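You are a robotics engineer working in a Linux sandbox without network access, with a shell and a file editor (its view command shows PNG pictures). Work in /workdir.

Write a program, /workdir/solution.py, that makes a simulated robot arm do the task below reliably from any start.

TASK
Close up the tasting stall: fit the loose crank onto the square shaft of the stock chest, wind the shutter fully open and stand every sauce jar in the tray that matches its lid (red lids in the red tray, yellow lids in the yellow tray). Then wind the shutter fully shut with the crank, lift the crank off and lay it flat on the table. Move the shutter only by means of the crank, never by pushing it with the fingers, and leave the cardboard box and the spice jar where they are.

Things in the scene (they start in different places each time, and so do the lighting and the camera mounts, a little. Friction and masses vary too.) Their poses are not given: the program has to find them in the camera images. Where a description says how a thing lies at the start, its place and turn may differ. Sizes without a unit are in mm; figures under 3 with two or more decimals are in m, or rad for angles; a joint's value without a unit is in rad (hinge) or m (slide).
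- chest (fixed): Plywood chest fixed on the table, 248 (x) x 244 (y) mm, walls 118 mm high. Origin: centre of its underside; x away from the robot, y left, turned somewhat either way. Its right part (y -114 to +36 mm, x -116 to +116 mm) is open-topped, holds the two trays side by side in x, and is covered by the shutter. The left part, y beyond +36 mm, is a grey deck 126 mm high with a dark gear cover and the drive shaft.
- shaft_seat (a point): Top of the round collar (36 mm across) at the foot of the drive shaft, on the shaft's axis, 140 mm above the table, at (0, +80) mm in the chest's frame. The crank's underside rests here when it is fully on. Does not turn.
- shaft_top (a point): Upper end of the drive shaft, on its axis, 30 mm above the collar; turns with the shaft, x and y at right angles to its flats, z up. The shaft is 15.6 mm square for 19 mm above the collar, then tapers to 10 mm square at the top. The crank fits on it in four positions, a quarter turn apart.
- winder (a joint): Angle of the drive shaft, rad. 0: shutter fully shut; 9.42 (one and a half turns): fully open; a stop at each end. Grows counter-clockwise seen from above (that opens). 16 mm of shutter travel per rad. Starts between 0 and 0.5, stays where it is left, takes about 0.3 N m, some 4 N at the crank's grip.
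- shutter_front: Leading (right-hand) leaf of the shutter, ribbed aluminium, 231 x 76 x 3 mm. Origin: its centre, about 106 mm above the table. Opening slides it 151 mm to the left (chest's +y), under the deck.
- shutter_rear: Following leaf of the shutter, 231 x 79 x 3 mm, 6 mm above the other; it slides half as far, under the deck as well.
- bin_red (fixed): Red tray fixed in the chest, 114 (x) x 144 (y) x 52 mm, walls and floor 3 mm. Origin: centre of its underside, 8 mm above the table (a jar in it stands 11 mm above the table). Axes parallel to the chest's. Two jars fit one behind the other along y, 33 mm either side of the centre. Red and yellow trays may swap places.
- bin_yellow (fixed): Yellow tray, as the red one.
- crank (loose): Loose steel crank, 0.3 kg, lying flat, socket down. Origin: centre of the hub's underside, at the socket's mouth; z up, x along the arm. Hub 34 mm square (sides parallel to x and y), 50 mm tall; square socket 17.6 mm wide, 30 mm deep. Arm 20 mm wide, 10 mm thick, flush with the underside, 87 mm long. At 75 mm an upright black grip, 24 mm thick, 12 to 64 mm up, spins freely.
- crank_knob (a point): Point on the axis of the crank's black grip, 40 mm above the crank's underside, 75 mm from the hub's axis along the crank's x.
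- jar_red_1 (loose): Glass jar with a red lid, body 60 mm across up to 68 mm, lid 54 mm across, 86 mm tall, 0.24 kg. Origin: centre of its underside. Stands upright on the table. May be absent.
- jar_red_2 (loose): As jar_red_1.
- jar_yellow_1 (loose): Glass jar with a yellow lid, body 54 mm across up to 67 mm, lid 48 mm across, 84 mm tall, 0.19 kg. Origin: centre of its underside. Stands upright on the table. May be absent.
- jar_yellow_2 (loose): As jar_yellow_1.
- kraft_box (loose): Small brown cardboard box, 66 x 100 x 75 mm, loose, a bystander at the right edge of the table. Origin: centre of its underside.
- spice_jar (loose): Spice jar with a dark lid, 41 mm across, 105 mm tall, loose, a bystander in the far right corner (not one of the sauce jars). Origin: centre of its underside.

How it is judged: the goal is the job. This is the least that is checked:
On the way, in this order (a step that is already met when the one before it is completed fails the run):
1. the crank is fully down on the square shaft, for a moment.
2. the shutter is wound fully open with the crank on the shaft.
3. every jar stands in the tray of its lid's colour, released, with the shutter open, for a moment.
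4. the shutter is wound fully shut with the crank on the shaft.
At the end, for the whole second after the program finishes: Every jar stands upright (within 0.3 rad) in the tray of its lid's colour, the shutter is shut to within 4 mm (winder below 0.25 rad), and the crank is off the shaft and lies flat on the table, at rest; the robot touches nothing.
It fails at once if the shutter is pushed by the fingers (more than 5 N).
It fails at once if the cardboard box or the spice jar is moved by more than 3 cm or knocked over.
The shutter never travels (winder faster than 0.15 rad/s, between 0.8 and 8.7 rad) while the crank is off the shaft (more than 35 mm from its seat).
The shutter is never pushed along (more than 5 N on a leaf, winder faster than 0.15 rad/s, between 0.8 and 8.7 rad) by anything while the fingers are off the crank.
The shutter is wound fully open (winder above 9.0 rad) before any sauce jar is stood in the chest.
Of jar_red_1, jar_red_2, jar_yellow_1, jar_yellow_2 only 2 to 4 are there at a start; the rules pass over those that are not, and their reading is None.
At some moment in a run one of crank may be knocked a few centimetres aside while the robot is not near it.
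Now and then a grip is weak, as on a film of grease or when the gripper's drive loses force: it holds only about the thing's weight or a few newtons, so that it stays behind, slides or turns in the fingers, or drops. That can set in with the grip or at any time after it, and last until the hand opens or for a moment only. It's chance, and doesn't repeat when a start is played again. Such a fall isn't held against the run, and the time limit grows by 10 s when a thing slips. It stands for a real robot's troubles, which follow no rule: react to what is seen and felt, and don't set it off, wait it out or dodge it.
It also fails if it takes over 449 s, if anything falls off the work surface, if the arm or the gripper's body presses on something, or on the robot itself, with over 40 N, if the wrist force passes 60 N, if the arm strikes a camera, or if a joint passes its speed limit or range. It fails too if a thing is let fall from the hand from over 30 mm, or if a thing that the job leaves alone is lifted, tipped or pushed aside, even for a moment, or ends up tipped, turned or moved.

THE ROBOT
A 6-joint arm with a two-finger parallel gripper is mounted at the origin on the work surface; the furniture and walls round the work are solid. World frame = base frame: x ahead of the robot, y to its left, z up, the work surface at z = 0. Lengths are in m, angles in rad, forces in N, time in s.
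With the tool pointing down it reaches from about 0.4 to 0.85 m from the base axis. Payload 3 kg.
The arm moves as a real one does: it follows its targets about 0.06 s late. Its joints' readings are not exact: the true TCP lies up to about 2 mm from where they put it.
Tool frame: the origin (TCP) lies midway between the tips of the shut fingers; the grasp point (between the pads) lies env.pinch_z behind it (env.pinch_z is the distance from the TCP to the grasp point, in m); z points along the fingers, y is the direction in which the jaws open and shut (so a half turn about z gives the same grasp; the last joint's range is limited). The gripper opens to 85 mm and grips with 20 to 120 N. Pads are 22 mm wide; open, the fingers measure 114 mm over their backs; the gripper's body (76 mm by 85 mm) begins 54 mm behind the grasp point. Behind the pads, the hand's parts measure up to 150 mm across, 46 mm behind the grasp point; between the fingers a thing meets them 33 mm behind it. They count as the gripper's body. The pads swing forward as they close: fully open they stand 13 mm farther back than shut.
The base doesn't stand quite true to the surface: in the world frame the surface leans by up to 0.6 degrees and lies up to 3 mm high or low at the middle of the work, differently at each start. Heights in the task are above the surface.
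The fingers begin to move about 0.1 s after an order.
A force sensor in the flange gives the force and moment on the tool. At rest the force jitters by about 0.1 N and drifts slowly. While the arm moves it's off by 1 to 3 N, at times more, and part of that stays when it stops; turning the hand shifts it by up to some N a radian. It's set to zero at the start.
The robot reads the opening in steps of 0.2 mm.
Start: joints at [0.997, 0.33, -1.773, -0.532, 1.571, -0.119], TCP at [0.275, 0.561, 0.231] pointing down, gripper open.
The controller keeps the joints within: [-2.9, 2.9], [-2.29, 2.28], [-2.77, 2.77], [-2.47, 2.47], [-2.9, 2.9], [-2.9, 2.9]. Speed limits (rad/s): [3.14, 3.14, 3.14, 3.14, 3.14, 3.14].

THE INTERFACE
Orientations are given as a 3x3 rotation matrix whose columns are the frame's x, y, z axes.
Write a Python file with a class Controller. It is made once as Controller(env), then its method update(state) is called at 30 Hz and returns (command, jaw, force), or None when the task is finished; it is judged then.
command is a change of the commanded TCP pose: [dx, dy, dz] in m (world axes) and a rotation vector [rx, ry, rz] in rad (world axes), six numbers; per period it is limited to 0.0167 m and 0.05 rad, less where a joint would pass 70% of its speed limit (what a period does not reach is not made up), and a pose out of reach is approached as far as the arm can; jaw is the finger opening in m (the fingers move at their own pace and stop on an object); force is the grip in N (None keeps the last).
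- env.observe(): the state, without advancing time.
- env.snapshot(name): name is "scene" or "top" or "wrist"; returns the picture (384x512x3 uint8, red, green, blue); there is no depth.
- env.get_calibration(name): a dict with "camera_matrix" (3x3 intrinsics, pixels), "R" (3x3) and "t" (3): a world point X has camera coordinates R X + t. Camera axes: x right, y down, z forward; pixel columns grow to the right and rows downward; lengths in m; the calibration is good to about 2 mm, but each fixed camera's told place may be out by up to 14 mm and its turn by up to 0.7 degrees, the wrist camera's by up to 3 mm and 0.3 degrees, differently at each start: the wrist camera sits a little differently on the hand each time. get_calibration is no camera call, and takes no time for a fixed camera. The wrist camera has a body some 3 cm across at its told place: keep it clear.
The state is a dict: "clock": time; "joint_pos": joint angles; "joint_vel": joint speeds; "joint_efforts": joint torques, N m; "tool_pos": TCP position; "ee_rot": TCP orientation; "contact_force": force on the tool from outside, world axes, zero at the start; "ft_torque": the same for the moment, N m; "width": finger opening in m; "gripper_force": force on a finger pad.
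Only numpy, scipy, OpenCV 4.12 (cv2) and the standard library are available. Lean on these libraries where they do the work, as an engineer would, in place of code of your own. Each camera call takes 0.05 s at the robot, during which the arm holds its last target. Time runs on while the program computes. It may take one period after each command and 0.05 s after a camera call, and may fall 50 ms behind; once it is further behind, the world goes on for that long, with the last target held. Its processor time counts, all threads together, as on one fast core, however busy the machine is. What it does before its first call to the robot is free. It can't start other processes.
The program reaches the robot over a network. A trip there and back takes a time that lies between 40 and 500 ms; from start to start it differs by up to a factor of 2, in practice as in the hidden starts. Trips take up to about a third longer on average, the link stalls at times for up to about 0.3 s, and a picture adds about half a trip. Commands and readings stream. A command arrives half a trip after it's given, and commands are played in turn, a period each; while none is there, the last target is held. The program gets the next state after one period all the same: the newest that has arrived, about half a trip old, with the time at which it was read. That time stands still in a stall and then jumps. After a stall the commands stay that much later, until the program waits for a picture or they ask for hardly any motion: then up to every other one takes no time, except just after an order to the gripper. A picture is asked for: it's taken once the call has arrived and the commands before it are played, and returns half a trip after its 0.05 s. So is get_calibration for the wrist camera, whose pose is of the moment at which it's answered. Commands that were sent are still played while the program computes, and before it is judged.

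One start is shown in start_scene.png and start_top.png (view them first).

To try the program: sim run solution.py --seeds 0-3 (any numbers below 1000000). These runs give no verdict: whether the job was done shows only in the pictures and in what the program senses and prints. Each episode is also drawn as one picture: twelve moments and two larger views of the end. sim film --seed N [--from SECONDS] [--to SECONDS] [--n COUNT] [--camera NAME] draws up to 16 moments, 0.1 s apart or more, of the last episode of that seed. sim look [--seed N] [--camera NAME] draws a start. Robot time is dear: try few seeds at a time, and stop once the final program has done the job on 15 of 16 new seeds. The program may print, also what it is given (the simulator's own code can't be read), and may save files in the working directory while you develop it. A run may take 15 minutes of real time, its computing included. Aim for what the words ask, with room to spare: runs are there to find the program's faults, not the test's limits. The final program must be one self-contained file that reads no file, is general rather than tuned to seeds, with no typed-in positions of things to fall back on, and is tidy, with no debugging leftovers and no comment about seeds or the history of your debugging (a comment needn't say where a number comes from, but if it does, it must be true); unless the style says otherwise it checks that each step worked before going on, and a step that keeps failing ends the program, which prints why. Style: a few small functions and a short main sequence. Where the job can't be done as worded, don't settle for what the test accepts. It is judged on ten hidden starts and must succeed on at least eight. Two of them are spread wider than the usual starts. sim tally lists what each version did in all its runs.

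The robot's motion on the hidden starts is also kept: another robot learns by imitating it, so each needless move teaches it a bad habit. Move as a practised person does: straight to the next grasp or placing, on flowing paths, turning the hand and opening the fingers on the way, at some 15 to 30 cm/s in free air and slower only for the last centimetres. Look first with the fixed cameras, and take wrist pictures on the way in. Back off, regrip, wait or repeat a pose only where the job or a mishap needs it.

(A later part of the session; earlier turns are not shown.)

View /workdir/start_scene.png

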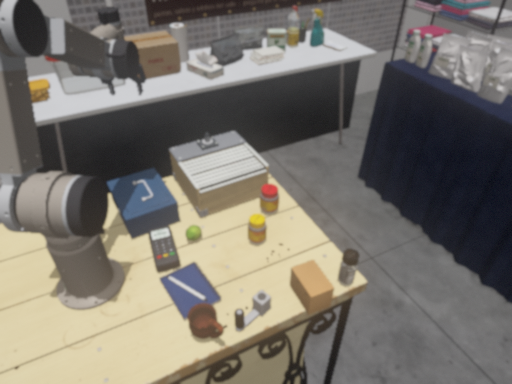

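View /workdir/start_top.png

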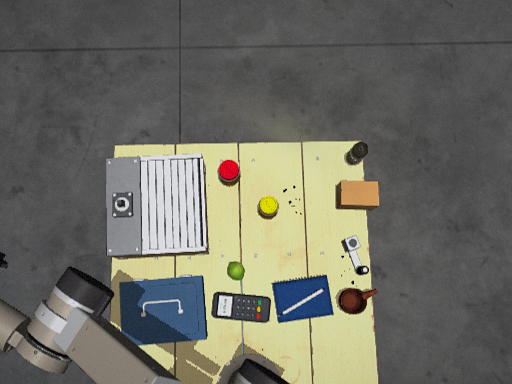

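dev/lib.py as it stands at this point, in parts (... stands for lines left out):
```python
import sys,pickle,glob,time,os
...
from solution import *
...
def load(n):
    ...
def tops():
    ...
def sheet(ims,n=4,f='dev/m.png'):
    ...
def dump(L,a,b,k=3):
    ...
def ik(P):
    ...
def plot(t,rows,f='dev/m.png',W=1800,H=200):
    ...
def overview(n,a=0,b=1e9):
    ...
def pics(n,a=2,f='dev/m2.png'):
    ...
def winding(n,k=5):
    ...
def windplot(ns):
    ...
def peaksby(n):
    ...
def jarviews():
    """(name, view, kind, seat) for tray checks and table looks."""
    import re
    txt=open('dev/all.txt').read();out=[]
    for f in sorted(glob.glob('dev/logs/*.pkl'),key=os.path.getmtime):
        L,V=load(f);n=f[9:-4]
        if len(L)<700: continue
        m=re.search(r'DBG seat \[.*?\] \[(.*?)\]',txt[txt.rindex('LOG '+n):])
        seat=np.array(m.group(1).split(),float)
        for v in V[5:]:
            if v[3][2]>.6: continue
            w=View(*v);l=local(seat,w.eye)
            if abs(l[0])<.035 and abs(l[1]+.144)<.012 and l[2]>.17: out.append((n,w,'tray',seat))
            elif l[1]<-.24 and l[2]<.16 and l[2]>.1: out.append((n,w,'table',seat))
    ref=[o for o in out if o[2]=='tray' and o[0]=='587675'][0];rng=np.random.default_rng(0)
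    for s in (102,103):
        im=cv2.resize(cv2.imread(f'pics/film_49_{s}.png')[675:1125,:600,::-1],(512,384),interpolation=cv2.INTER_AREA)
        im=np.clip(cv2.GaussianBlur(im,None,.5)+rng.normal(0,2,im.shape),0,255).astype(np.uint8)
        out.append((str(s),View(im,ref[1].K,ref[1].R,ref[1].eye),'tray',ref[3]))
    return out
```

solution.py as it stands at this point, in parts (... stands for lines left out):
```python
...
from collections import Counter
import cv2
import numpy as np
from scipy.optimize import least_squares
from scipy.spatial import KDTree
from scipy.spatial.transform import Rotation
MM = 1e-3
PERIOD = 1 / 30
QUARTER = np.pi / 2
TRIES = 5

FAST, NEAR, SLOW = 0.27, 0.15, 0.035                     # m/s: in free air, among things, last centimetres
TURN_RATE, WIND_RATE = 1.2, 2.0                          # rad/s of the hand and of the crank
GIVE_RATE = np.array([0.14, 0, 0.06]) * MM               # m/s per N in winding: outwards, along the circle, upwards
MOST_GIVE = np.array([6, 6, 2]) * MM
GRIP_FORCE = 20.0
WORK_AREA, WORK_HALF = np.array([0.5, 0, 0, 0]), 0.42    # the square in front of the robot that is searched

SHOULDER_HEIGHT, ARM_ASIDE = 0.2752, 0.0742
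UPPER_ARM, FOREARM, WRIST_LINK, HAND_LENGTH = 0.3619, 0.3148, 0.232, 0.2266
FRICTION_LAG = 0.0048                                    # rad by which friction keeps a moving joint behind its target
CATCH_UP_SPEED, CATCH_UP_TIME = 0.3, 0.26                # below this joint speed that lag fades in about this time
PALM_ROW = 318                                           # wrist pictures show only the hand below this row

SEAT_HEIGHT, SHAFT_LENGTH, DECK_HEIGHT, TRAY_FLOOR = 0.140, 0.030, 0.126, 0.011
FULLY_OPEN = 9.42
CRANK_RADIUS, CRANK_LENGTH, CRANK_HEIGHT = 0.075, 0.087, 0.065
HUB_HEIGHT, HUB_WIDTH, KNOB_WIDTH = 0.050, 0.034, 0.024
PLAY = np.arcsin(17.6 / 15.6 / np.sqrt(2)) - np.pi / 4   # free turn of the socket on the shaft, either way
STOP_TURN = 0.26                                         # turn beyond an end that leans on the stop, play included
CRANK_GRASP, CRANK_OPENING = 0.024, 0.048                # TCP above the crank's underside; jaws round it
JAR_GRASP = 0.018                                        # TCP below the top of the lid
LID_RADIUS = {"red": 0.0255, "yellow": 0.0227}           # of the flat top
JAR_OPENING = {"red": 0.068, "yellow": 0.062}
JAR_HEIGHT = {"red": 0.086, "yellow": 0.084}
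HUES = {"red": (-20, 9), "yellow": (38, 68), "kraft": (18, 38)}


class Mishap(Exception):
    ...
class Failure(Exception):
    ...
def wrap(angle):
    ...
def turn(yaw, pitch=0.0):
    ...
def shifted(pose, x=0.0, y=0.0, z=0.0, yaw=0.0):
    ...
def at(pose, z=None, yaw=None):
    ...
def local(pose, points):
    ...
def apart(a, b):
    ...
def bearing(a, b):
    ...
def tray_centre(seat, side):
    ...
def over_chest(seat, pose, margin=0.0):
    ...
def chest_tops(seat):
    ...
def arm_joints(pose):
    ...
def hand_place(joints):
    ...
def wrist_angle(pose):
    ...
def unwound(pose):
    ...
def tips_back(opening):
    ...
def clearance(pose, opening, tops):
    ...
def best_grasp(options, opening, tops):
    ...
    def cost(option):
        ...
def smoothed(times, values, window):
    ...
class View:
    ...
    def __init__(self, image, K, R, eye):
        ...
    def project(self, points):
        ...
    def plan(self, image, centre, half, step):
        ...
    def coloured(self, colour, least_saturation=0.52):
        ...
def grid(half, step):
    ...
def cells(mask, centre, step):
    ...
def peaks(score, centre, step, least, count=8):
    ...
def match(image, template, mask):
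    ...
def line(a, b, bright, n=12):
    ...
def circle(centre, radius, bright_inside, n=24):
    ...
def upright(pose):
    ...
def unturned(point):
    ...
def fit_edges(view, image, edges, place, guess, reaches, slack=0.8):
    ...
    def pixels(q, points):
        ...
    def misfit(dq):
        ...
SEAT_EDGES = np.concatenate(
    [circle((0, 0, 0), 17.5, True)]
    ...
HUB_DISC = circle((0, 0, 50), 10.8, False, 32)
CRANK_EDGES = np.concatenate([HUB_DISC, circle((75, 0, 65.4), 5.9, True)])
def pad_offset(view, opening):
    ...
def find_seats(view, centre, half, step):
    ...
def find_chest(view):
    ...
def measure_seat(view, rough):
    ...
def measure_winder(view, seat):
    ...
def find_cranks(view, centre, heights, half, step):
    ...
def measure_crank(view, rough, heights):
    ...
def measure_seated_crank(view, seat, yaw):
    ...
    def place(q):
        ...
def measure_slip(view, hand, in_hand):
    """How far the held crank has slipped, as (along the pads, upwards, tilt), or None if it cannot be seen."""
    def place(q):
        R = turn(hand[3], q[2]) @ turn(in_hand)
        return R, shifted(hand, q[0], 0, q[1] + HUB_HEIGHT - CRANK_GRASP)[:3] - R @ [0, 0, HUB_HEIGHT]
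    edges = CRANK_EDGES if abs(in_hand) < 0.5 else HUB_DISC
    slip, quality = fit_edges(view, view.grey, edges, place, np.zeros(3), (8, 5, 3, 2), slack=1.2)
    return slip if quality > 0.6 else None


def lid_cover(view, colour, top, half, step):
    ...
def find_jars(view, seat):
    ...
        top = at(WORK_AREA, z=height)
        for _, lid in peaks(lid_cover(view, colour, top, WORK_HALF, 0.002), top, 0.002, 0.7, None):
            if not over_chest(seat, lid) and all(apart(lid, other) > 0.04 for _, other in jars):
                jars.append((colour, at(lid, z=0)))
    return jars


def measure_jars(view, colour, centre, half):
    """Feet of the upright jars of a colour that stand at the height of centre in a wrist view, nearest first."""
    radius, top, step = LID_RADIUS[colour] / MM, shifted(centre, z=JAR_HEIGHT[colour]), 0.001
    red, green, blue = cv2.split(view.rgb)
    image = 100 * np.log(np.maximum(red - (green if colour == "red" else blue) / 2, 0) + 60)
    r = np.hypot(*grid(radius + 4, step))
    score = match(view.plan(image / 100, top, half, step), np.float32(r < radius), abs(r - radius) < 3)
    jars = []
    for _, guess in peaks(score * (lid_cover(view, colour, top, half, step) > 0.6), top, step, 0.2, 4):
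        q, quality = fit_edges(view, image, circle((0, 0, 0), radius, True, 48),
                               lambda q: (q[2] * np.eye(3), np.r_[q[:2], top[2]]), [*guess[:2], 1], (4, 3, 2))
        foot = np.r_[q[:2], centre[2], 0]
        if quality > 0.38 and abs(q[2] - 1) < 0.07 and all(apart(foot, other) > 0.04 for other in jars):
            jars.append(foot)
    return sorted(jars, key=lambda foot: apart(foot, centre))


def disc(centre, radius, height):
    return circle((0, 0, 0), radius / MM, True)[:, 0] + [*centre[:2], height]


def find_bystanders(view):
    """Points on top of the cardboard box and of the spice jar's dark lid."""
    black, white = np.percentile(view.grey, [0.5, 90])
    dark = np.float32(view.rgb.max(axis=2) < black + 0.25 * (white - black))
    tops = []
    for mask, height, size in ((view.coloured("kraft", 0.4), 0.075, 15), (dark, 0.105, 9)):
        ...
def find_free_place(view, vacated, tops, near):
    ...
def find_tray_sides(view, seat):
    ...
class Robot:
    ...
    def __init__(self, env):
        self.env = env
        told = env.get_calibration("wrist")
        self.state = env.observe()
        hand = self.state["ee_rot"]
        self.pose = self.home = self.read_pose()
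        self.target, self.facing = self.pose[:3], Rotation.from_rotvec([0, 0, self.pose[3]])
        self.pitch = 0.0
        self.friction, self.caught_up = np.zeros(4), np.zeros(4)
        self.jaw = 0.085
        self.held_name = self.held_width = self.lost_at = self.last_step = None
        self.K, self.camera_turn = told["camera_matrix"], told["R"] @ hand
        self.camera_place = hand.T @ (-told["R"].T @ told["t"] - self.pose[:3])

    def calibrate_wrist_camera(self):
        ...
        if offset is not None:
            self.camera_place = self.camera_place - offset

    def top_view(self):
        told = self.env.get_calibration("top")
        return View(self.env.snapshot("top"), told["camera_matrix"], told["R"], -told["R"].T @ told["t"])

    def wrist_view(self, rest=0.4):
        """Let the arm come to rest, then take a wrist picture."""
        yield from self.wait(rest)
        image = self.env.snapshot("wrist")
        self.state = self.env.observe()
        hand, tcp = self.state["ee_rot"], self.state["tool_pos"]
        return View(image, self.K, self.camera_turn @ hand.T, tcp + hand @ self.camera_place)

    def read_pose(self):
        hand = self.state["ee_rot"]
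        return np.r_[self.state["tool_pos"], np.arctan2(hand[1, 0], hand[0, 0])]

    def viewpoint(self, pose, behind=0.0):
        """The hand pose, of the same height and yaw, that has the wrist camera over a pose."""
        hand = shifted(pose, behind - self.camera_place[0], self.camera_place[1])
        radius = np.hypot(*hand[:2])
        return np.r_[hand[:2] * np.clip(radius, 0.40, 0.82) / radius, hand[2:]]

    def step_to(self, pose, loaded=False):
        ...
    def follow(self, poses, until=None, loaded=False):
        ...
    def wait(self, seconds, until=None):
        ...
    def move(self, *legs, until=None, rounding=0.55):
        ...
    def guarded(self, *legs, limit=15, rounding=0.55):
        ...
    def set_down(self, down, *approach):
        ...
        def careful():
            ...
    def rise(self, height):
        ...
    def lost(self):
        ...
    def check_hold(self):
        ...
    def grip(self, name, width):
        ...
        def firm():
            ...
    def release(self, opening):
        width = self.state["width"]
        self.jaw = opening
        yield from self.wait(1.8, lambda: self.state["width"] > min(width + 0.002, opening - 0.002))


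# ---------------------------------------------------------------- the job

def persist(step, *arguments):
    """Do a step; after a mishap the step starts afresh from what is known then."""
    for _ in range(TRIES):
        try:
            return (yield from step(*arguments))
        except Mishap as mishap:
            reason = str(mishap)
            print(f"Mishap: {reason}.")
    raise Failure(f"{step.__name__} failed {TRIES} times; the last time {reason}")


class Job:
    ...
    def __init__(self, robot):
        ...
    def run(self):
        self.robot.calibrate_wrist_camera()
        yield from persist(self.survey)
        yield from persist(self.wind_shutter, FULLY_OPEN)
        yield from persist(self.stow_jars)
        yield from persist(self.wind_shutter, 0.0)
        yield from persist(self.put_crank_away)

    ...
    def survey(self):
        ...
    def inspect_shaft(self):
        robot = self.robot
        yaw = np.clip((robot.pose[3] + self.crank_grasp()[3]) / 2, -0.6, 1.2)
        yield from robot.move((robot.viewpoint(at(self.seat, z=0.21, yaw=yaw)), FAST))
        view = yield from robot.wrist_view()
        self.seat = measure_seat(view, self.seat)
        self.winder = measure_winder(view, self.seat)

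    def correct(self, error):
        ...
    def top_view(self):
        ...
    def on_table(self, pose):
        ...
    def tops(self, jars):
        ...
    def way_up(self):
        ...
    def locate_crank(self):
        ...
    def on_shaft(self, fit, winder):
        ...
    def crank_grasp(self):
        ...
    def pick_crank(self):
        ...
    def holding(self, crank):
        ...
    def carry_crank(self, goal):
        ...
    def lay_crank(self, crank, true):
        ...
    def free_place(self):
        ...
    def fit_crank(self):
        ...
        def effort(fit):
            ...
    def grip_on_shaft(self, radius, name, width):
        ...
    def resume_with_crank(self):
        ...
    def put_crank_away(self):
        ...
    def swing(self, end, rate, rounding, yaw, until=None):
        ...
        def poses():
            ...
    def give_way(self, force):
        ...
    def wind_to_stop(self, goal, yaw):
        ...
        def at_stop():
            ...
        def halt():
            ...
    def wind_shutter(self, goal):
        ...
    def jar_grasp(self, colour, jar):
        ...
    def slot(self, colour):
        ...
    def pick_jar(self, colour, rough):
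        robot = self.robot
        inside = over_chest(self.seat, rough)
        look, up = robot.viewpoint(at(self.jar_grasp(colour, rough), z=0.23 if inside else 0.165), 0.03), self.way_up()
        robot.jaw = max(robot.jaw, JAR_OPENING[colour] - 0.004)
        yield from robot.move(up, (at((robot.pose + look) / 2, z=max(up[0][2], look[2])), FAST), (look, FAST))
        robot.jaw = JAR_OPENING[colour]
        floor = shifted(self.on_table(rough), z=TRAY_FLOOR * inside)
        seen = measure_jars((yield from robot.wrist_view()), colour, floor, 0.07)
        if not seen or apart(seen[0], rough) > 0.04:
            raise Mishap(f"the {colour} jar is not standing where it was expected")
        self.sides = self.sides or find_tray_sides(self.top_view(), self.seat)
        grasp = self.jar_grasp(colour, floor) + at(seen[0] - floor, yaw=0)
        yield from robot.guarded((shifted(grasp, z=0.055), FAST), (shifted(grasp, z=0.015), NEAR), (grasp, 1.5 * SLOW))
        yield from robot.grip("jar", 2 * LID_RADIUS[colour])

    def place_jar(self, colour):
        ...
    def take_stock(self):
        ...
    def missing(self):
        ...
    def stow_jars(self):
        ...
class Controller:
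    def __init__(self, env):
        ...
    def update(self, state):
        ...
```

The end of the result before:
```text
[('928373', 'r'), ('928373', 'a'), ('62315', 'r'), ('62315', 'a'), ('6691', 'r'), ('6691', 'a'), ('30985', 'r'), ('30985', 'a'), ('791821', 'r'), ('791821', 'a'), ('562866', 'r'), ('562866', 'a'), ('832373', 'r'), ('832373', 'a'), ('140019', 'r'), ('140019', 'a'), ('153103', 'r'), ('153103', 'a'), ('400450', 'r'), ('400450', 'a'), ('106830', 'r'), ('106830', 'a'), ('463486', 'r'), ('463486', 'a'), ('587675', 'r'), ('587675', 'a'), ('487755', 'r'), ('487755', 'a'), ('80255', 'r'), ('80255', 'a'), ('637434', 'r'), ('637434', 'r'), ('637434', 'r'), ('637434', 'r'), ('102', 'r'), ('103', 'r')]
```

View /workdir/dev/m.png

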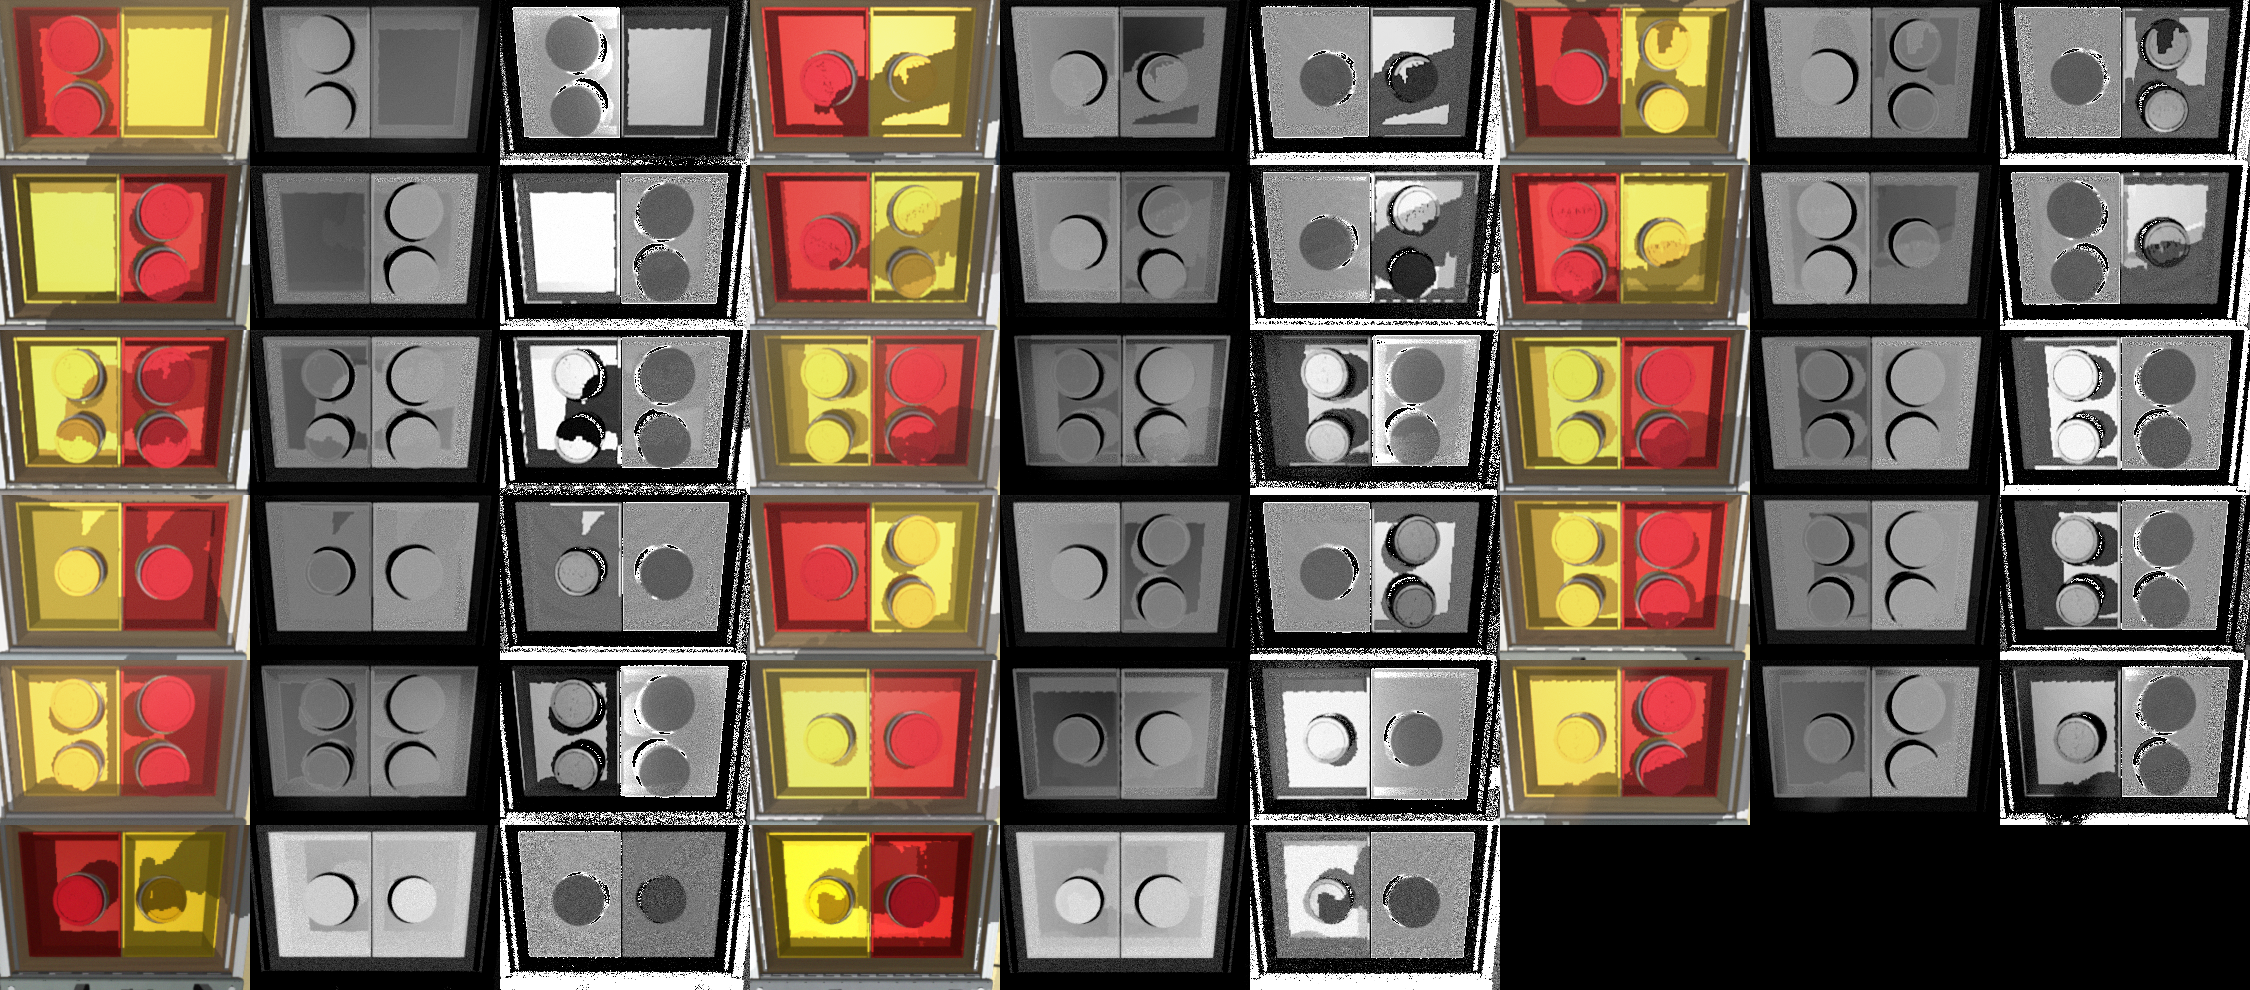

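```bash
cd /workdir && sed -i 's/elif l\[1\]<-.24 and l\[2\]<.16 and l\[2\]>.1:/elif l[1]<-.21:/' dev/lib.py && cat > dev/t1.py <<'EOF'
LR={'red':26.5,'yellow':23.5};DEPTH=.014
def mj(view, colour, centre, half):
    radius, top, step = LR[colour], shifted(centre, z=JAR_HEIGHT[colour] - DEPTH), 0.001
    saturation = cv2.cvtColor(view.rgb, cv2.COLOR_RGB2HSV)[..., 1]
    r = np.hypot(*grid(radius + 4, step))
    score = match(view.plan(saturation, top, half, step), np.clip(radius + 0.5 - r, 0, 1), abs(r - radius) < 2.5)
    out=[]
    for sc, guess in peaks(score * (lid_cover(view, colour, top, half, step) > 0.6), top, step, 0.1, 5):
        rim = circle((0, 0, 0), radius, True, 48)
        rim[rim[:, 2] @ (view.eye - guess[:3]) > -radius*MM, 0, 2] = DEPTH - .002
        q, quality = fit_edges(view, 150 * saturation, rim, lambda q: unturned(np.r_[q, top[2]]), guess[:2], (4, 3, 2))
        q3,_=fit_edges(view, 150 * saturation, rim, lambda q: (np.diag([q[2],q[2],1]),np.r_[q[:2], top[2]]), [*q,1], (3, 2))
        out.append((sc,quality,q,q3[2],guess))
    return out
for n,w,k,seat in jarviews():
    for c in LR:
        ce=tray_centre(seat,0) if k=='tray' else np.r_[w.eye[:2]+[0,-.03],seat[2]-.14,0];h=.13 if k=='tray' else .07
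        old=measure_jars(w,c,ce,h);s=''
        for sc,qu,q,z,g in mj(w,c,ce,h):
            d=min([(q-o[:2])*1e3 for o in old],key=np.linalg.norm,default=np.array([99,99]))
            s+=' | %.2f %.2f s%.2f'%(sc,qu,z)+(' (%.1f %.1f)'%tuple(d) if np.linalg.norm(d)<6 else ' X')
        if s or old: print(n,k,c[0],len(old),s)
EOF
dev/x "exec(open('dev/t1.py').read())" | sort -k2,2 -s
```

```text
928373 table r 1  | 0.55 0.60 s0.98 (-0.5 0.1)
928373 table r 1  | 0.57 0.48 s0.98 (-0.4 0.5)
62315 table r 1  | 0.59 0.65 s0.98 (-0.3 0.4)
62315 table y 1  | 0.58 0.98 s0.99 (0.1 0.2)
6691 table y 1  | 0.59 0.88 s0.99 (0.2 0.2) | 0.23 0.48 s1.02 X
6691 table r 1  | 0.59 0.67 s0.98 (0.6 0.3)
6691 table y 1  | 0.58 0.52 s0.98 (-0.3 0.6)
30985 table r 1  | 0.60 0.42 s0.97 (0.8 0.6)
30985 table r 1  | 0.61 0.35 s0.96 (1.3 0.5) | 0.12 0.21 s0.99 X | 0.12 0.21 s0.98 X
791821 table r 1  | 0.54 0.65 s0.98 (0.3 0.2)
791821 table y 0  | 0.47 0.93 s0.98 X | 0.32 0.39 s0.98 X
791821 table y 1  | 0.52 0.92 s0.99 (0.0 0.2)
791821 table y 1  | 0.56 0.96 s0.99 (-0.2 -0.1)
562866 table y 1  | 0.59 0.73 s0.98 (-0.1 0.5)
562866 table r 2  | 0.61 0.44 s0.97 (-0.5 0.9) | 0.52 0.67 s0.98 (-0.3 -0.6) | 0.20 0.31 s1.00 X | 0.11 0.00 s1.00 X
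562866 table r 1  | 0.62 0.44 s0.96 (0.9 0.5)
832373 table r 1  | 0.51 0.76 s0.98 X | 0.42 0.88 s0.99 X | 0.26 0.52 s1.00 X | 0.21 0.11 s1.05 (-5.3 -0.4) | 0.14 0.27 s0.96 X
832373 table y 1  | 0.57 0.65 s0.98 (-0.3 0.5)
832373 table r 1  | 0.59 0.46 s0.97 (0.6 0.8)
832373 table r 1  | 0.57 0.42 s0.97 (-0.6 1.0)
832373 table y 1  | 0.56 0.71 s0.98 (-0.4 0.5)
140019 table r 1  | 0.53 0.92 s0.99 (-0.1 0.1)
140019 table y 1  | 0.63 0.95 s1.00 (-0.2 0.4) | 0.21 0.44 s1.02 X
140019 table y 2  | 0.53 1.00 s0.99 (0.0 -0.0) | 0.47 0.85 s1.01 (0.2 0.5) | 0.22 0.46 s0.99 X | 0.11 0.00 s1.00 X
140019 table r 1  | 0.57 0.98 s1.00 (-0.2 0.2) | 0.19 0.50 s1.00 X
140019 table y 1  | 0.53 1.00 s1.00 (-0.0 0.1)
140019 table r 1  | 0.53 0.94 s0.99 (-0.1 0.1)
153103 table r 1  | 0.58 0.71 s0.98 (-0.5 0.2)
153103 table r 1  | 0.59 0.56 s0.98 (-0.7 -0.2)
153103 table r 1  | 0.59 0.48 s0.97 (-0.5 0.4)
153103 table y 1  | 0.57 0.79 s0.98 (0.3 0.2)
153103 table y 1  | 0.61 0.67 s0.98 (0.7 0.1)
400450 table r 1  | 0.57 0.98 s0.99 (-0.0 0.1)
400450 table y 0  | 0.37 0.15 s1.00 X | 0.31 0.31 s0.96 X
400450 table y 1  | 0.55 1.00 s0.99 (-0.1 0.1)
106830 table y 1  | 0.57 0.90 s0.99 (-0.1 -0.1)
106830 table r 1  | 0.40 0.31 s0.95 (3.5 3.6) | 0.34 0.79 s0.97 X | 0.15 0.16 s1.00 X
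106830 table y 1  | 0.59 0.62 s0.98 (0.7 -0.0) | 0.11 0.15 s0.99 X
106830 table r 1  | 0.60 0.44 s0.97 (-0.5 0.8)
463486 table y 1  | 0.56 1.00 s1.00 (0.1 -0.0)
463486 table r 1  | 0.57 0.85 s0.99 (-0.2 0.1)
463486 table r 1  | 0.57 1.00 s0.99 (-0.0 0.2)
463486 table r 1  | 0.56 0.98 s0.99 (-0.1 0.0)
463486 table y 1  | 0.56 1.00 s1.00 (0.1 0.1)
587675 table r 1  | 0.56 0.96 s0.99 (0.1 0.1)
587675 table y 1  | 0.49 0.90 s1.01 (-0.3 0.3) | 0.20 0.38 s1.02 X
587675 table y 2  | 0.53 1.00 s1.00 (0.1 0.1) | 0.42 0.15 s1.03 (4.4 0.4)
587675 table r 1  | 0.48 0.86 s1.00 (3.4 -3.9) | 0.23 0.46 s0.99 (-3.1 4.3) | 0.16 0.00 s1.00 X
587675 table y 1  | 0.55 1.00 s1.00 (0.1 0.1)
587675 table r 1  | 0.54 1.00 s1.00 (0.1 0.1)
487755 table r 1  | 0.56 0.42 s0.97 (0.5 0.7)
487755 table r 1  | 0.56 0.44 s0.97 (0.5 0.6)
487755 table y 1  | 0.55 0.67 s0.98 (-0.6 0.0)
487755 table y 1  | 0.55 0.67 s0.98 (-0.6 0.1)
80255 table y 1  | 0.58 0.83 s0.98 (-0.2 0.1)
80255 table r 1  | 0.58 0.54 s0.97 (0.9 0.0)
80255 table r 1  | 0.60 0.50 s0.97 (0.9 0.3)
637434 table r 1  | 0.61 0.50 s0.98 (-0.3 0.6)
637434 table y 0  | 0.29 0.29 s1.01 X | 0.25 0.15 s1.04 X | 0.14 0.25 s1.01 X
637434 table y 0  | 0.29 0.27 s1.01 X | 0.25 0.21 s0.97 X | 0.14 0.25 s1.00 X
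637434 table y 0  | 0.29 0.21 s1.00 X | 0.25 0.15 s1.04 X | 0.13 0.21 s1.00 X
637434 table y 0  | 0.29 0.29 s1.01 X | 0.25 0.10 s0.97 X | 0.14 0.21 s1.02 X
928373 tray r 2  | 0.53 0.56 s0.97 (0.2 0.5) | 0.48 0.60 s1.00 (-0.4 0.2) | 0.26 0.21 s1.07 X | 0.23 0.17 s1.02 X | 0.20 0.23 s1.02 X
928373 tray y 0  | 0.23 0.23 s1.07 X | 0.22 0.21 s1.17 X | 0.22 0.21 s1.08 X | 0.21 0.19 s0.98 X | 0.19 0.25 s1.02 X
62315 tray r 1  | 0.56 0.67 s0.98 (1.0 1.5) | 0.29 0.25 s0.98 X | 0.28 0.21 s0.98 X | 0.24 0.31 s0.96 X | 0.23 0.25 s1.02 X
62315 tray y 1  | 0.55 0.71 s0.98 (-1.2 1.3) | 0.30 0.17 s0.93 X | 0.25 0.21 s1.10 X | 0.22 0.23 s1.00 X | 0.18 0.31 s0.97 X
6691 tray r 1  | 0.55 0.56 s0.98 (0.5 0.3) | 0.32 0.25 s0.97 X | 0.31 0.21 s0.94 X | 0.30 0.33 s0.98 X | 0.26 0.31 s0.99 X
6691 tray y 2  | 0.56 0.83 s0.98 (-0.9 0.1) | 0.54 0.71 s1.02 (-0.2 0.4) | 0.29 0.27 s0.98 X | 0.28 0.25 s0.95 X | 0.26 0.29 s1.00 X
30985 tray r 2  | 0.60 0.52 s0.98 (-0.7 0.3) | 0.54 0.58 s0.97 (-0.3 0.6) | 0.27 0.31 s1.09 X | 0.27 0.21 s0.94 X | 0.23 0.23 s1.01 X
30985 tray y 0  | 0.25 0.31 s0.98 X | 0.24 0.25 s1.06 X | 0.23 0.29 s1.10 X | 0.22 0.21 s1.02 X | 0.21 0.25 s1.01 X
791821 tray r 1  | 0.55 0.48 s0.98 (1.1 1.0) | 0.31 0.27 s1.01 X | 0.28 0.15 s0.99 X | 0.28 0.23 s0.99 X | 0.24 0.21 s0.98 X
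791821 tray y 2  | 0.57 0.75 s0.99 (0.2 0.6) | 0.54 0.65 s0.97 (-1.1 0.1) | 0.23 0.17 s0.95 X | 0.23 0.21 s1.01 X | 0.23 0.23 s1.01 X
562866 tray r 2  | 0.57 0.60 s0.98 (0.0 -0.4) | 0.52 0.58 s0.98 (0.0 0.8) | 0.28 0.29 s1.04 X | 0.26 0.23 s0.98 X | 0.25 0.23 s0.99 X
562866 tray y 1  | 0.55 0.73 s0.98 (-0.6 0.5) | 0.29 0.27 s1.00 X | 0.26 0.27 s1.03 X | 0.24 0.23 s0.99 X | 0.24 0.33 s1.02 X
832373 tray r 2  | 0.58 0.46 s0.97 (-1.0 0.2) | 0.54 0.77 s0.99 (0.1 0.3) | 0.28 0.29 s0.98 X | 0.28 0.29 s1.02 X | 0.22 0.21 s1.03 X
832373 tray y 2  | 0.60 0.92 s0.99 (0.1 0.0) | 0.57 0.62 s0.98 (-0.4 0.3) | 0.24 0.23 s1.03 X | 0.23 0.31 s0.98 X | 0.20 0.23 s1.01 X
140019 tray r 2  | 0.51 0.69 s0.99 (-0.4 -0.1) | 0.51 0.67 s1.00 (0.1 0.2) | 0.22 0.21 s1.01 X | 0.21 0.19 s1.07 X | 0.20 0.21 s0.96 X
140019 tray y 2  | 0.54 0.67 s0.99 (-0.2 0.3) | 0.51 0.75 s1.01 (0.1 -0.0) | 0.22 0.27 s1.06 X | 0.21 0.25 s1.02 X | 0.20 0.17 s1.06 X
153103 tray r 2  | 0.56 0.52 s0.97 (-0.9 -0.4) | 0.53 0.52 s1.00 (0.0 0.6) | 0.29 0.21 s1.08 X | 0.26 0.29 s1.00 X | 0.26 0.23 s1.00 X
153103 tray y 2  | 0.62 0.92 s0.98 (0.6 0.1) | 0.55 0.67 s0.99 (0.0 0.4) | 0.27 0.27 s0.97 X | 0.26 0.27 s1.02 X | 0.21 0.27 s0.99 X
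400450 tray r 1  | 0.54 0.62 s0.99 (-0.2 0.3) | 0.31 0.21 s1.00 X | 0.27 0.29 s0.96 X | 0.25 0.19 s0.97 X | 0.24 0.25 s1.05 X
400450 tray y 2  | 0.55 0.54 s0.94 (-0.0 0.1) | 0.29 0.31 s1.00 (4.9 -0.8) | 0.28 0.17 s0.92 X | 0.27 0.17 s1.06 X | 0.27 0.29 s0.97 X
106830 tray r 1  | 0.53 0.42 s0.96 (1.3 0.4) | 0.30 0.19 s0.99 X | 0.27 0.21 s0.98 X | 0.26 0.15 s0.95 X | 0.26 0.23 s1.06 X
106830 tray y 2  | 0.59 0.81 s0.98 (-0.2 -0.1) | 0.53 0.73 s0.99 (0.3 -0.0) | 0.26 0.15 s0.94 X | 0.26 0.21 s1.08 X | 0.21 0.10 s0.92 X
463486 tray r 2  | 0.54 0.50 s0.97 (-0.4 -0.0) | 0.52 0.58 s1.01 (0.1 0.3) | 0.28 0.25 s0.98 X | 0.27 0.21 s1.04 X | 0.25 0.15 s1.01 X
463486 tray y 2  | 0.53 0.62 s0.98 (0.2 0.3) | 0.52 0.56 s1.01 (0.1 -0.1) | 0.29 0.19 s1.01 X | 0.27 0.21 s0.99 X | 0.27 0.23 s1.03 X
587675 tray r 2  | 0.52 0.62 s0.99 (0.1 0.3) | 0.52 0.77 s0.99 (-0.1 0.1) | 0.24 0.21 s1.06 X | 0.24 0.27 s1.04 X | 0.18 0.17 s0.96 X
587675 tray y 2  | 0.51 0.73 s1.00 (0.2 0.1) | 0.50 0.65 s1.01 (0.4 0.6) | 0.24 0.23 s0.99 X | 0.21 0.17 s1.01 X | 0.18 0.25 s0.99 X
487755 tray r 1  | 0.51 0.54 s0.97 (-0.5 0.7) | 0.26 0.17 s0.97 X | 0.23 0.27 s1.06 X | 0.22 0.19 s1.01 X | 0.21 0.21 s1.01 X
487755 tray y 1  | 0.56 0.98 s0.99 (0.3 0.3) | 0.18 0.21 s0.99 X | 0.14 0.25 s1.07 X | 0.13 0.21 s1.03 X | 0.12 0.17 s1.03 X
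80255 tray r 2  | 0.58 0.60 s0.98 (0.2 -0.6) | 0.52 0.54 s0.96 (0.1 0.6) | 0.28 0.17 s0.98 X | 0.27 0.31 s1.00 X | 0.24 0.17 s0.96 X
80255 tray y 1  | 0.53 0.92 s0.99 (0.7 0.4) | 0.26 0.27 s1.00 X | 0.26 0.31 s0.98 X | 0.25 0.21 s0.97 X | 0.25 0.12 s0.94 X
637434 tray r 0  | 0.28 0.12 s0.95 X | 0.28 0.27 s1.00 X | 0.25 0.19 s1.07 X | 0.24 0.23 s0.96 X | 0.19 0.15 s1.00 X
637434 tray y 0  | 0.28 0.12 s1.03 X | 0.28 0.25 s1.06 X | 0.23 0.14 s1.00 X | 0.22 0.23 s1.01 X | 0.22 0.23 s0.98 X
637434 tray r 0  | 0.28 0.19 s0.98 X | 0.28 0.27 s1.05 X | 0.26 0.25 s1.02 X | 0.25 0.21 s1.03 X | 0.19 0.17 s1.08 X
637434 tray y 0  | 0.28 0.27 s1.02 X | 0.27 0.23 s1.02 X | 0.23 0.22 s1.11 X | 0.21 0.21 s1.03 X | 0.20 0.21 s1.11 X
637434 tray r 0  | 0.28 0.25 s1.02 X | 0.28 0.31 s1.04 X | 0.25 0.21 s1.01 X | 0.24 0.25 s1.03 X | 0.20 0.23 s1.07 X
637434 tray y 0  | 0.28 0.21 s1.00 X | 0.28 0.23 s1.05 X | 0.23 0.18 s1.10 X | 0.21 0.21 s1.15 X | 0.21 0.15 s1.10 X
637434 tray r 0  | 0.29 0.35 s1.03 X | 0.29 0.25 s1.07 X | 0.26 0.21 s1.13 X | 0.25 0.23 s0.98 X | 0.19 0.25 s1.02 X
637434 tray y 0  | 0.28 0.12 s1.02 X | 0.28 0.25 s0.98 X | 0.22 0.19 s0.96 X | 0.22 0.22 s1.11 X | 0.21 0.27 s1.05 X
102 tray r 1  | 0.54 0.42 s0.95 (0.5 -1.8) | 0.28 0.29 s1.03 X | 0.25 0.27 s0.99 X | 0.22 0.25 s0.99 X | 0.22 0.12 s0.96 X
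102 tray y 0  | 0.59 0.44 s0.95 X | 0.30 0.25 s0.95 X | 0.30 0.23 s1.00 X | 0.29 0.21 s1.02 X | 0.24 0.21 s0.98 X
103 tray r 0  | 0.51 0.46 s0.94 X | 0.30 0.25 s0.98 X | 0.29 0.29 s1.00 X | 0.26 0.15 s0.97 X | 0.22 0.23 s1.07 X
103 tray y 1  | 0.66 0.46 s0.95 (-0.4 1.5) | 0.32 0.19 s0.95 X | 0.30 0.23 s1.12 X | 0.29 0.25 s1.09 X | 0.23 0.23 s1.01 X
```

```bash
cd /workdir && cp dev/v4_dbg.py solution.py && cat > dev/e11.py <<'EOF'
between('def measure_jars','\n\ndef disc','''def measure_jars(view, colour, centre, half):
    """Feet of the upright jars of a colour that stand at the height of centre in a wrist view, nearest first.

    In light or shade a lid is more saturated than the table and than the glass shoulder round it.
    """
    radius, neck, step = LID_RADIUS[colour] / MM, shifted(centre, z=JAR_HEIGHT[colour] - LID_DEPTH), 0.001
    saturation = cv2.cvtColor(view.rgb, cv2.COLOR_RGB2HSV)[..., 1]
    r = np.hypot(*grid(radius + 4, step))
    score = match(view.plan(saturation, neck, half, step), np.clip(radius + 1 - r, 0, 1), abs(r - radius - 0.5) < 2.5)
    jars = []
    for _, guess in peaks(score * (lid_cover(view, colour, neck, half, step) > 0.6), neck, step, 0.39, 4):
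        rim = circle((0, 0, 0), radius, True, 48)
        far_side = rim[:, 2] @ (view.eye - guess[:3]) > -radius * MM
        rim[far_side, 0, 2] = LID_DEPTH - 0.002
        q, quality = fit_edges(view, 150 * saturation, rim, lambda q: (q[2] * np.eye(3), np.r_[q[:2], neck[2]]),
                               [*guess[:2], 1], (4, 3, 2))
        foot = np.r_[q[:2], centre[2], 0]
        print("DBG jar", colour, round(float(_), 2), round(quality, 2), q)
        if quality > 0.35 and abs(q[2] - 1) < 0.08 and all(apart(foot, other) > 0.04 for other in jars):
            jars.append(foot)
    return sorted(jars, key=lambda foot: apart(foot, centre))
''')
between('def persist','class Job','')
edit(('LID_RADIUS = {"red": 0.0255, "yellow": 0.0227}           # of the flat top','LID_RADIUS, LID_DEPTH = {"red": 0.026, "yellow": 0.023}, 0.014'),
('''    # Looking
''','''    def persist(self, step, *arguments):
        """Do a step; after a mishap it starts afresh from what is known then. Late tries look from other places."""
        for sidestep in SIDESTEPS:
            self.robot.sidestep = sidestep
            try:
                return (yield from step(*arguments))
            except Mishap as mishap:
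                reason = str(mishap)
                print(f"Mishap: {reason}.")
        raise Failure(f"{step.__name__} failed {len(SIDESTEPS)} times; the last time {reason}")

    # Looking
'''),
('TRIES = 5\n',''),
('GRIP_FORCE = 20.0\n','GRIP_FORCE = 20.0\nSIDESTEPS = 0.0, 0.0, 0.02, -0.02, 0.035, -0.035         # of the wrist camera, one for each try of a step\n'),
('        self.pitch = 0.0\n','        self.pitch = self.sidestep = 0.0\n'),
('behind - self.camera_place[0], self.camera_place[1])','behind - self.camera_place[0], self.sidestep + self.camera_place[1])'),
('def viewpoint(self, pose, behind=0.0):','def viewpoint(self, pose, ahead=0.0):'),
('shifted(pose, behind -','shifted(pose, ahead -'),
('has the wrist camera over a pose."""','has the wrist camera over a pose or ahead of it."""'),
('''        look, up = robot.viewpoint(at(self.jar_grasp(colour, rough), z=0.23 if inside else 0.165), 0.03), self.way_up()
''','''        height, ahead = (0.23, 0.05) if inside else (0.165, 0.03)
        up, look = self.way_up(), robot.viewpoint(at(self.jar_grasp(colour, rough), z=height), ahead)
'''),
('slack=1.2)','slack=2)'),
)
s=open('solution.py').read().replace('from persist(','from self.persist(');open('solution.py','w').write(s)
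EOF
dev/x "exec(open('dev/e11.py').read())"; dev/x "
import io,contextlib,importlib.util,solution
for n,w,k,seat in jarviews():
    b=io.StringIO()
    with contextlib.redirect_stdout(b):
        ce=tray_centre(seat,0) if k=='tray' else np.r_[w.eye[:2]+[0,.03],seat[2]-.14,0]
        r=[len(measure_jars(w,c,ce,.13 if k=='tray' else .07)) for c in JAR_HEIGHT]
    print(k,n,r,' |'.join(l[8]+' '+' '.join(l.split()[3:5]) for l in b.getvalue().splitlines()))
" | sort -s -k1,1; dev/x "
import io,contextlib
sys.path.insert(0,'dev');import v4_dbg as old
bad=0
for w in tops():
    with contextlib.redirect_stdout(io.StringIO()): s=find_chest(w)
    a,b=find_jars(w,s),old.find_jars(w,s);bad+=len(a)!=len(b)
    print(min(round(float(lid_cover(w,c,at(j,z=JAR_HEIGHT[c]),.04,.002).max()),2) for c,j in a),end=' ')
print(bad)
import re
txt=open('dev/all.txt').read()
for f in sorted(glob.glob('dev/logs/*.pkl'),key=os.path.getmtime)[-15:]:
    L,V=load(f);n=f[9:-4];t=txt[txt.rindex('LOG '+n):];t=t[:t.index('seed ')];m=re.findall('DBG held (.*)',t)
    w=[i for i in range(len(L)-1) if 'carry_crank/wrist_view' in L[i][3] and 'wrist_view' not in L[i+1][3]]
    for i,mm in zip(w,m):
        s=L[i+2][0];E=s['ee_rot'];h=np.r_[s['tool_pos'],np.arctan2(E[1,0],E[0,0])]
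        v=min(V[2:],key=lambda v:np.linalg.norm(v[3]-h[:3]-E@V[1][3]));print(n,mm[-22:].split()[-1][:4],end=' ');measure_slip(View(*v),h,round(float(mm.split()[0]),3))
"
```

```text
table 928373 [1, 0] r 0.75 1.0
table 928373 [1, 0] r 0.76 1.0
table 928373 [0, 0] 
table 62315 [1, 0] r 0.78 1.0
table 62315 [0, 1] y 0.73 1.0
table 62315 [0, 0] 
table 62315 [0, 0] 
table 6691 [0, 1] y 0.73 1.0
table 6691 [1, 0] r 0.79 0.94
table 6691 [0, 1] y 0.82 1.0
table 6691 [0, 0] 
table 6691 [0, 0] 
table 30985 [1, 0] r 0.85 1.0
table 30985 [1, 0] r 0.89 1.0
table 30985 [0, 0] 
table 30985 [0, 0] 
table 791821 [1, 0] r 0.73 1.0
table 791821 [0, 1] y 0.7 1.0
table 791821 [0, 1] y 0.72 1.0
table 791821 [0, 0] 
table 791821 [0, 0] 
table 562866 [0, 1] y 0.76 0.92
table 562866 [1, 0] r 0.86 1.0
table 562866 [1, 0] r 0.86 0.85
table 562866 [0, 0] 
table 562866 [0, 0] 
table 832373 [0, 1] y 0.78 0.98
table 832373 [1, 0] r 0.79 1.0
table 832373 [1, 0] r 0.82 1.0
table 832373 [0, 1] y 0.77 1.0
table 832373 [0, 0] 
table 832373 [0, 0] 
table 140019 [1, 0] r 0.69 1.0
table 140019 [0, 1] y 0.7 1.0
table 140019 [0, 1] y 0.67 1.0
table 140019 [1, 0] r 0.7 1.0
table 140019 [0, 0] 
table 140019 [0, 0] 
table 153103 [1, 0] r 0.78 1.0
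table 153103 [1, 0] r 0.81 1.0
table 153103 [1, 0] r 0.8 1.0
table 153103 [0, 1] y 0.75 1.0
table 153103 [0, 1] y 0.79 1.0
table 153103 [0, 0] 
table 153103 [0, 0] 
table 400450 [1, 0] r 0.74 1.0
table 400450 [0, 1] y 0.71 1.0
table 400450 [0, 0] 
table 400450 [0, 0] 
table 106830 [0, 1] y 0.74 1.0
table 106830 [0, 1] y 0.8 1.0
table 106830 [1, 0] r 0.86 1.0
table 106830 [0, 0] 
table 106830 [0, 0] 
table 463486 [0, 1] y 0.66 1.0
table 463486 [1, 0] r 0.73 1.0
table 463486 [1, 0] r 0.73 1.0
table 463486 [1, 0] r 0.69 1.0
table 463486 [0, 1] y 0.68 1.0
table 463486 [0, 0] 
table 463486 [0, 0] 
table 587675 [1, 0] r 0.68 1.0
table 587675 [0, 1] y 0.66 1.0
table 587675 [0, 1] y 0.68 1.0
table 587675 [1, 0] r 0.65 1.0
table 587675 [0, 0] 
table 587675 [0, 0] 
table 487755 [1, 0] r 0.8 1.0
table 487755 [1, 0] r 0.81 1.0
table 487755 [0, 1] y 0.76 1.0
table 487755 [0, 1] y 0.77 1.0
table 487755 [0, 0] 
table 487755 [0, 0] 
table 80255 [0, 1] y 0.74 0.98
table 80255 [1, 0] r 0.8 0.98
table 80255 [1, 0] r 0.82 0.98
table 80255 [0, 0] 
table 80255 [0, 0] 
table 637434 [1, 0] r 0.81 1.0
table 637434 [0, 0] 
table 637434 [0, 0] 
table 637434 [0, 0] 
table 637434 [0, 0] 
tray 928373 [2, 0] r 0.53 0.6 |r 0.48 0.6
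tray 62315 [1, 1] r 0.56 0.81 |y 0.55 0.88
tray 6691 [1, 2] r 0.55 0.62 |y 0.56 0.92 |y 0.54 0.83
tray 30985 [2, 0] r 0.6 0.9 |r 0.54 0.54
tray 791821 [1, 2] r 0.55 0.75 |y 0.57 0.79 |y 0.54 0.73
tray 562866 [2, 1] r 0.57 0.96 |r 0.52 0.73 |y 0.55 0.83
tray 832373 [2, 2] r 0.58 0.67 |r 0.54 0.77 |y 0.6 1.0 |y 0.57 0.71
tray 140019 [2, 2] r 0.51 0.75 |r 0.51 0.65 |y 0.54 0.69 |y 0.51 0.71
tray 153103 [2, 2] r 0.56 0.88 |r 0.53 0.54 |y 0.62 1.0 |y 0.55 0.71
tray 400450 [1, 1] r 0.54 0.62 |y 0.55 0.75
tray 106830 [1, 2] r 0.53 0.62 |y 0.59 0.92 |y 0.53 0.69
tray 463486 [2, 2] r 0.54 0.6 |r 0.52 0.56 |y 0.53 0.69 |y 0.52 0.56
tray 587675 [2, 2] r 0.52 0.67 |r 0.52 0.79 |y 0.51 0.73 |y 0.5 0.67
tray 487755 [1, 1] r 0.51 0.79 |y 0.56 0.98
tray 80255 [2, 1] r 0.58 0.92 |r 0.52 0.62 |y 0.53 0.94
tray 637434 [0, 0] 
tray 637434 [0, 0] 
tray 637434 [0, 0] 
tray 637434 [0, 0] 
tray 102 [1, 1] r 0.54 0.79 |y 0.59 0.98
tray 103 [1, 1] r 0.51 0.9 |y 0.66 1.0
0.95 0.96 0.94 0.94 0.95 0.97 0.96 0.97 0.97 0.94 0.96 0.94 0.95 0.96 0.97 0.95 0.95 0.96 0.95 0.95 0.97 0.94 0.95 0.97 0.96 0.95 0.95 0.96 0.97 0.96 0.95 0.94 0.95 0.97 0.93 0.93 0.94 0.96 0.96 0.97 0.97 0.91 0.94 0.96 0.97 0.96 0.95 0.97 0.95 0.96 0.96 0.97 0
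62315 1.0 DBG held -3.142 [0. 0. 0.] 0.0
62315 1.0 DBG held 3.061 [0. 0. 0.] 0.0
6691 0.94 DBG held 0.0 [0. 0. 0.] 0.0
6691 1.0 DBG held -0.008 [0. 0. 0.] 0.0
30985 0.67 DBG held 0.0 [0. 0. 0.] 0.0
30985 1.0 DBG held -0.0 [0. 0. 0.] 0.0
791821 1.0 DBG held 0.0 [0. 0. 0.] 0.0
791821 1.0 DBG held 0.007 [0. 0. 0.] 0.0
562866 1.0 DBG held -3.142 [0. 0. 0.] 0.0
562866 1.0 DBG held -3.142 [0. 0. 0.] 0.0
832373 0.82 DBG held 0.0 [0. 0. 0.] 0.0
832373 1.0 DBG held 0.0 [0. 0. 0.] 0.0
140019 1.0 DBG held 0.0 [0. 0. 0.] 0.0
140019 0.96 DBG held 0.0 [0. 0. 0.] 0.0
153103 1.0 DBG held 0.0 [0. 0. 0.] 0.0
153103 1.0 DBG held 0.0 [0. 0. 0.] 0.0
400450 1.0 DBG held -3.142 [0. 0. 0.] 0.0
400450 1.0 DBG held 0.0 [0. 0. 0.] 0.0
106830 0.83 DBG held 0.0 [0. 0. 0.] 0.0
106830 1.0 DBG held 0.0 [0. 0. 0.] 0.0
463486 1.0 DBG held -1.571 [0. 0. 0.] 0.0
463486 0.96 DBG held 0.0 [0. 0. 0.] 0.0
587675 1.0 DBG held 3.142 [0. 0. 0.] 0.0
587675 1.0 DBG held -3.142 [0. 0. 0.] 0.0
487755 0.96 DBG held 1.571 [0. 0. 0.] 0.0
487755 1.0 DBG held -3.142 [0. 0. 0.] 0.0
80255 1.0 DBG held -1.571 [0. 0. 0.] 0.0
80255 0.96 DBG held 0.0 [0. 0. 0.] 0.0
637434 0.96 DBG held -3.142 [0. 0. 0.] 0.0
```

```bash
cd /workdir && dev/x "
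import re
txt=open('dev/all.txt').read();ims=[]
for f in sorted(glob.glob('dev/logs/*.pkl'),key=os.path.getmtime)[-15:]:
    L,V=load(f);n=f[9:-4];t=txt[txt.rindex('LOG '+n):];t=t[:t.index('seed ')];m=re.findall('DBG held (.*)',t)
    w=[i for i in range(len(L)-1) if 'carry_crank/wrist_view' in L[i][3] and 'wrist_view' not in L[i+1][3]]
    for i,mm in zip(w,m):
        s=L[i+2][0];E=s['ee_rot'];h=np.r_[s['tool_pos'],np.arctan2(E[1,0],E[0,0])]
        v=min(V[2:],key=lambda v:np.linalg.norm(v[3]-h[:3]-E@V[0][3]));print(n,mm[-22:].split()[-1][:4],end=' ');measure_slip(View(*v),h,round(float(mm.split()[0]),3))
"
```

```text
62315 1.0 DBG held -3.142 [ 0.0004  0.0004 -0.0094] 1.0
62315 1.0 DBG held 3.061 [0.0027 0.0006 0.0174] 1.0
6691 0.94 DBG held 0.0 [-0.0015 -0.0003  0.0121] 1.0
6691 1.0 DBG held -0.008 [-0.0028  0.0012  0.0153] 1.0
30985 0.67 DBG held 0.0 [ 0.0019  0.0009 -0.0533] 0.8035714285714286
30985 1.0 DBG held -0.0 [-0.0024 -0.      0.0045] 1.0
791821 1.0 DBG held 0.0 [-0.0016 -0.0004  0.0333] 1.0
791821 1.0 DBG held 0.007 [-0.0019  0.0018 -0.0105] 1.0
562866 1.0 DBG held -3.142 [ 0.0002 -0.0016  0.039 ] 1.0
562866 1.0 DBG held -3.142 [0.0023 0.0011 0.021 ] 1.0
832373 0.82 DBG held 0.0 [ 0.0003  0.0002 -0.0244] 0.9821428571428571
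832373 1.0 DBG held 0.0 [-0.003  -0.0003  0.0233] 1.0
140019 1.0 DBG held 0.0 [-0.0015 -0.0006  0.0409] 1.0
140019 0.96 DBG held 0.0 [-0.0031  0.0014 -0.0147] 1.0
153103 1.0 DBG held 0.0 [-0.0016 -0.0003  0.0044] 1.0
153103 1.0 DBG held 0.0 [-0.0024 -0.0001  0.0388] 1.0
400450 1.0 DBG held -3.142 [-0.0014 -0.0002  0.0223] 1.0
400450 1.0 DBG held 0.0 [-0.0025  0.001  -0.0059] 1.0
106830 0.83 DBG held 0.0 [-0.0008  0.0002 -0.0153] 1.0
106830 1.0 DBG held 0.0 [-0.0017  0.0011 -0.0008] 1.0
463486 1.0 DBG held -1.571 [-0.0003 -0.0007 -0.0035] 1.0
463486 0.96 DBG held 0.0 [-0.0017  0.0046 -0.072 ] 0.75
587675 1.0 DBG held 3.142 [-0.0019 -0.0099  0.4651] 0.6875
587675 1.0 DBG held -3.142 [ 0.0016 -0.0002  0.0469] 1.0
487755 0.96 DBG held 1.571 [-0.0018 -0.0003  0.0076] 1.0
487755 1.0 DBG held -3.142 [0.0029 0.0022 0.031 ] 0.78125
80255 1.0 DBG held -1.571 [-0.0027 -0.0005  0.0026] 1.0
80255 0.96 DBG held 0.0 [-0.0018  0.0013 -0.0098] 1.0
637434 0.96 DBG held -3.142 [-0.0025 -0.002   0.0066] 1.0
```

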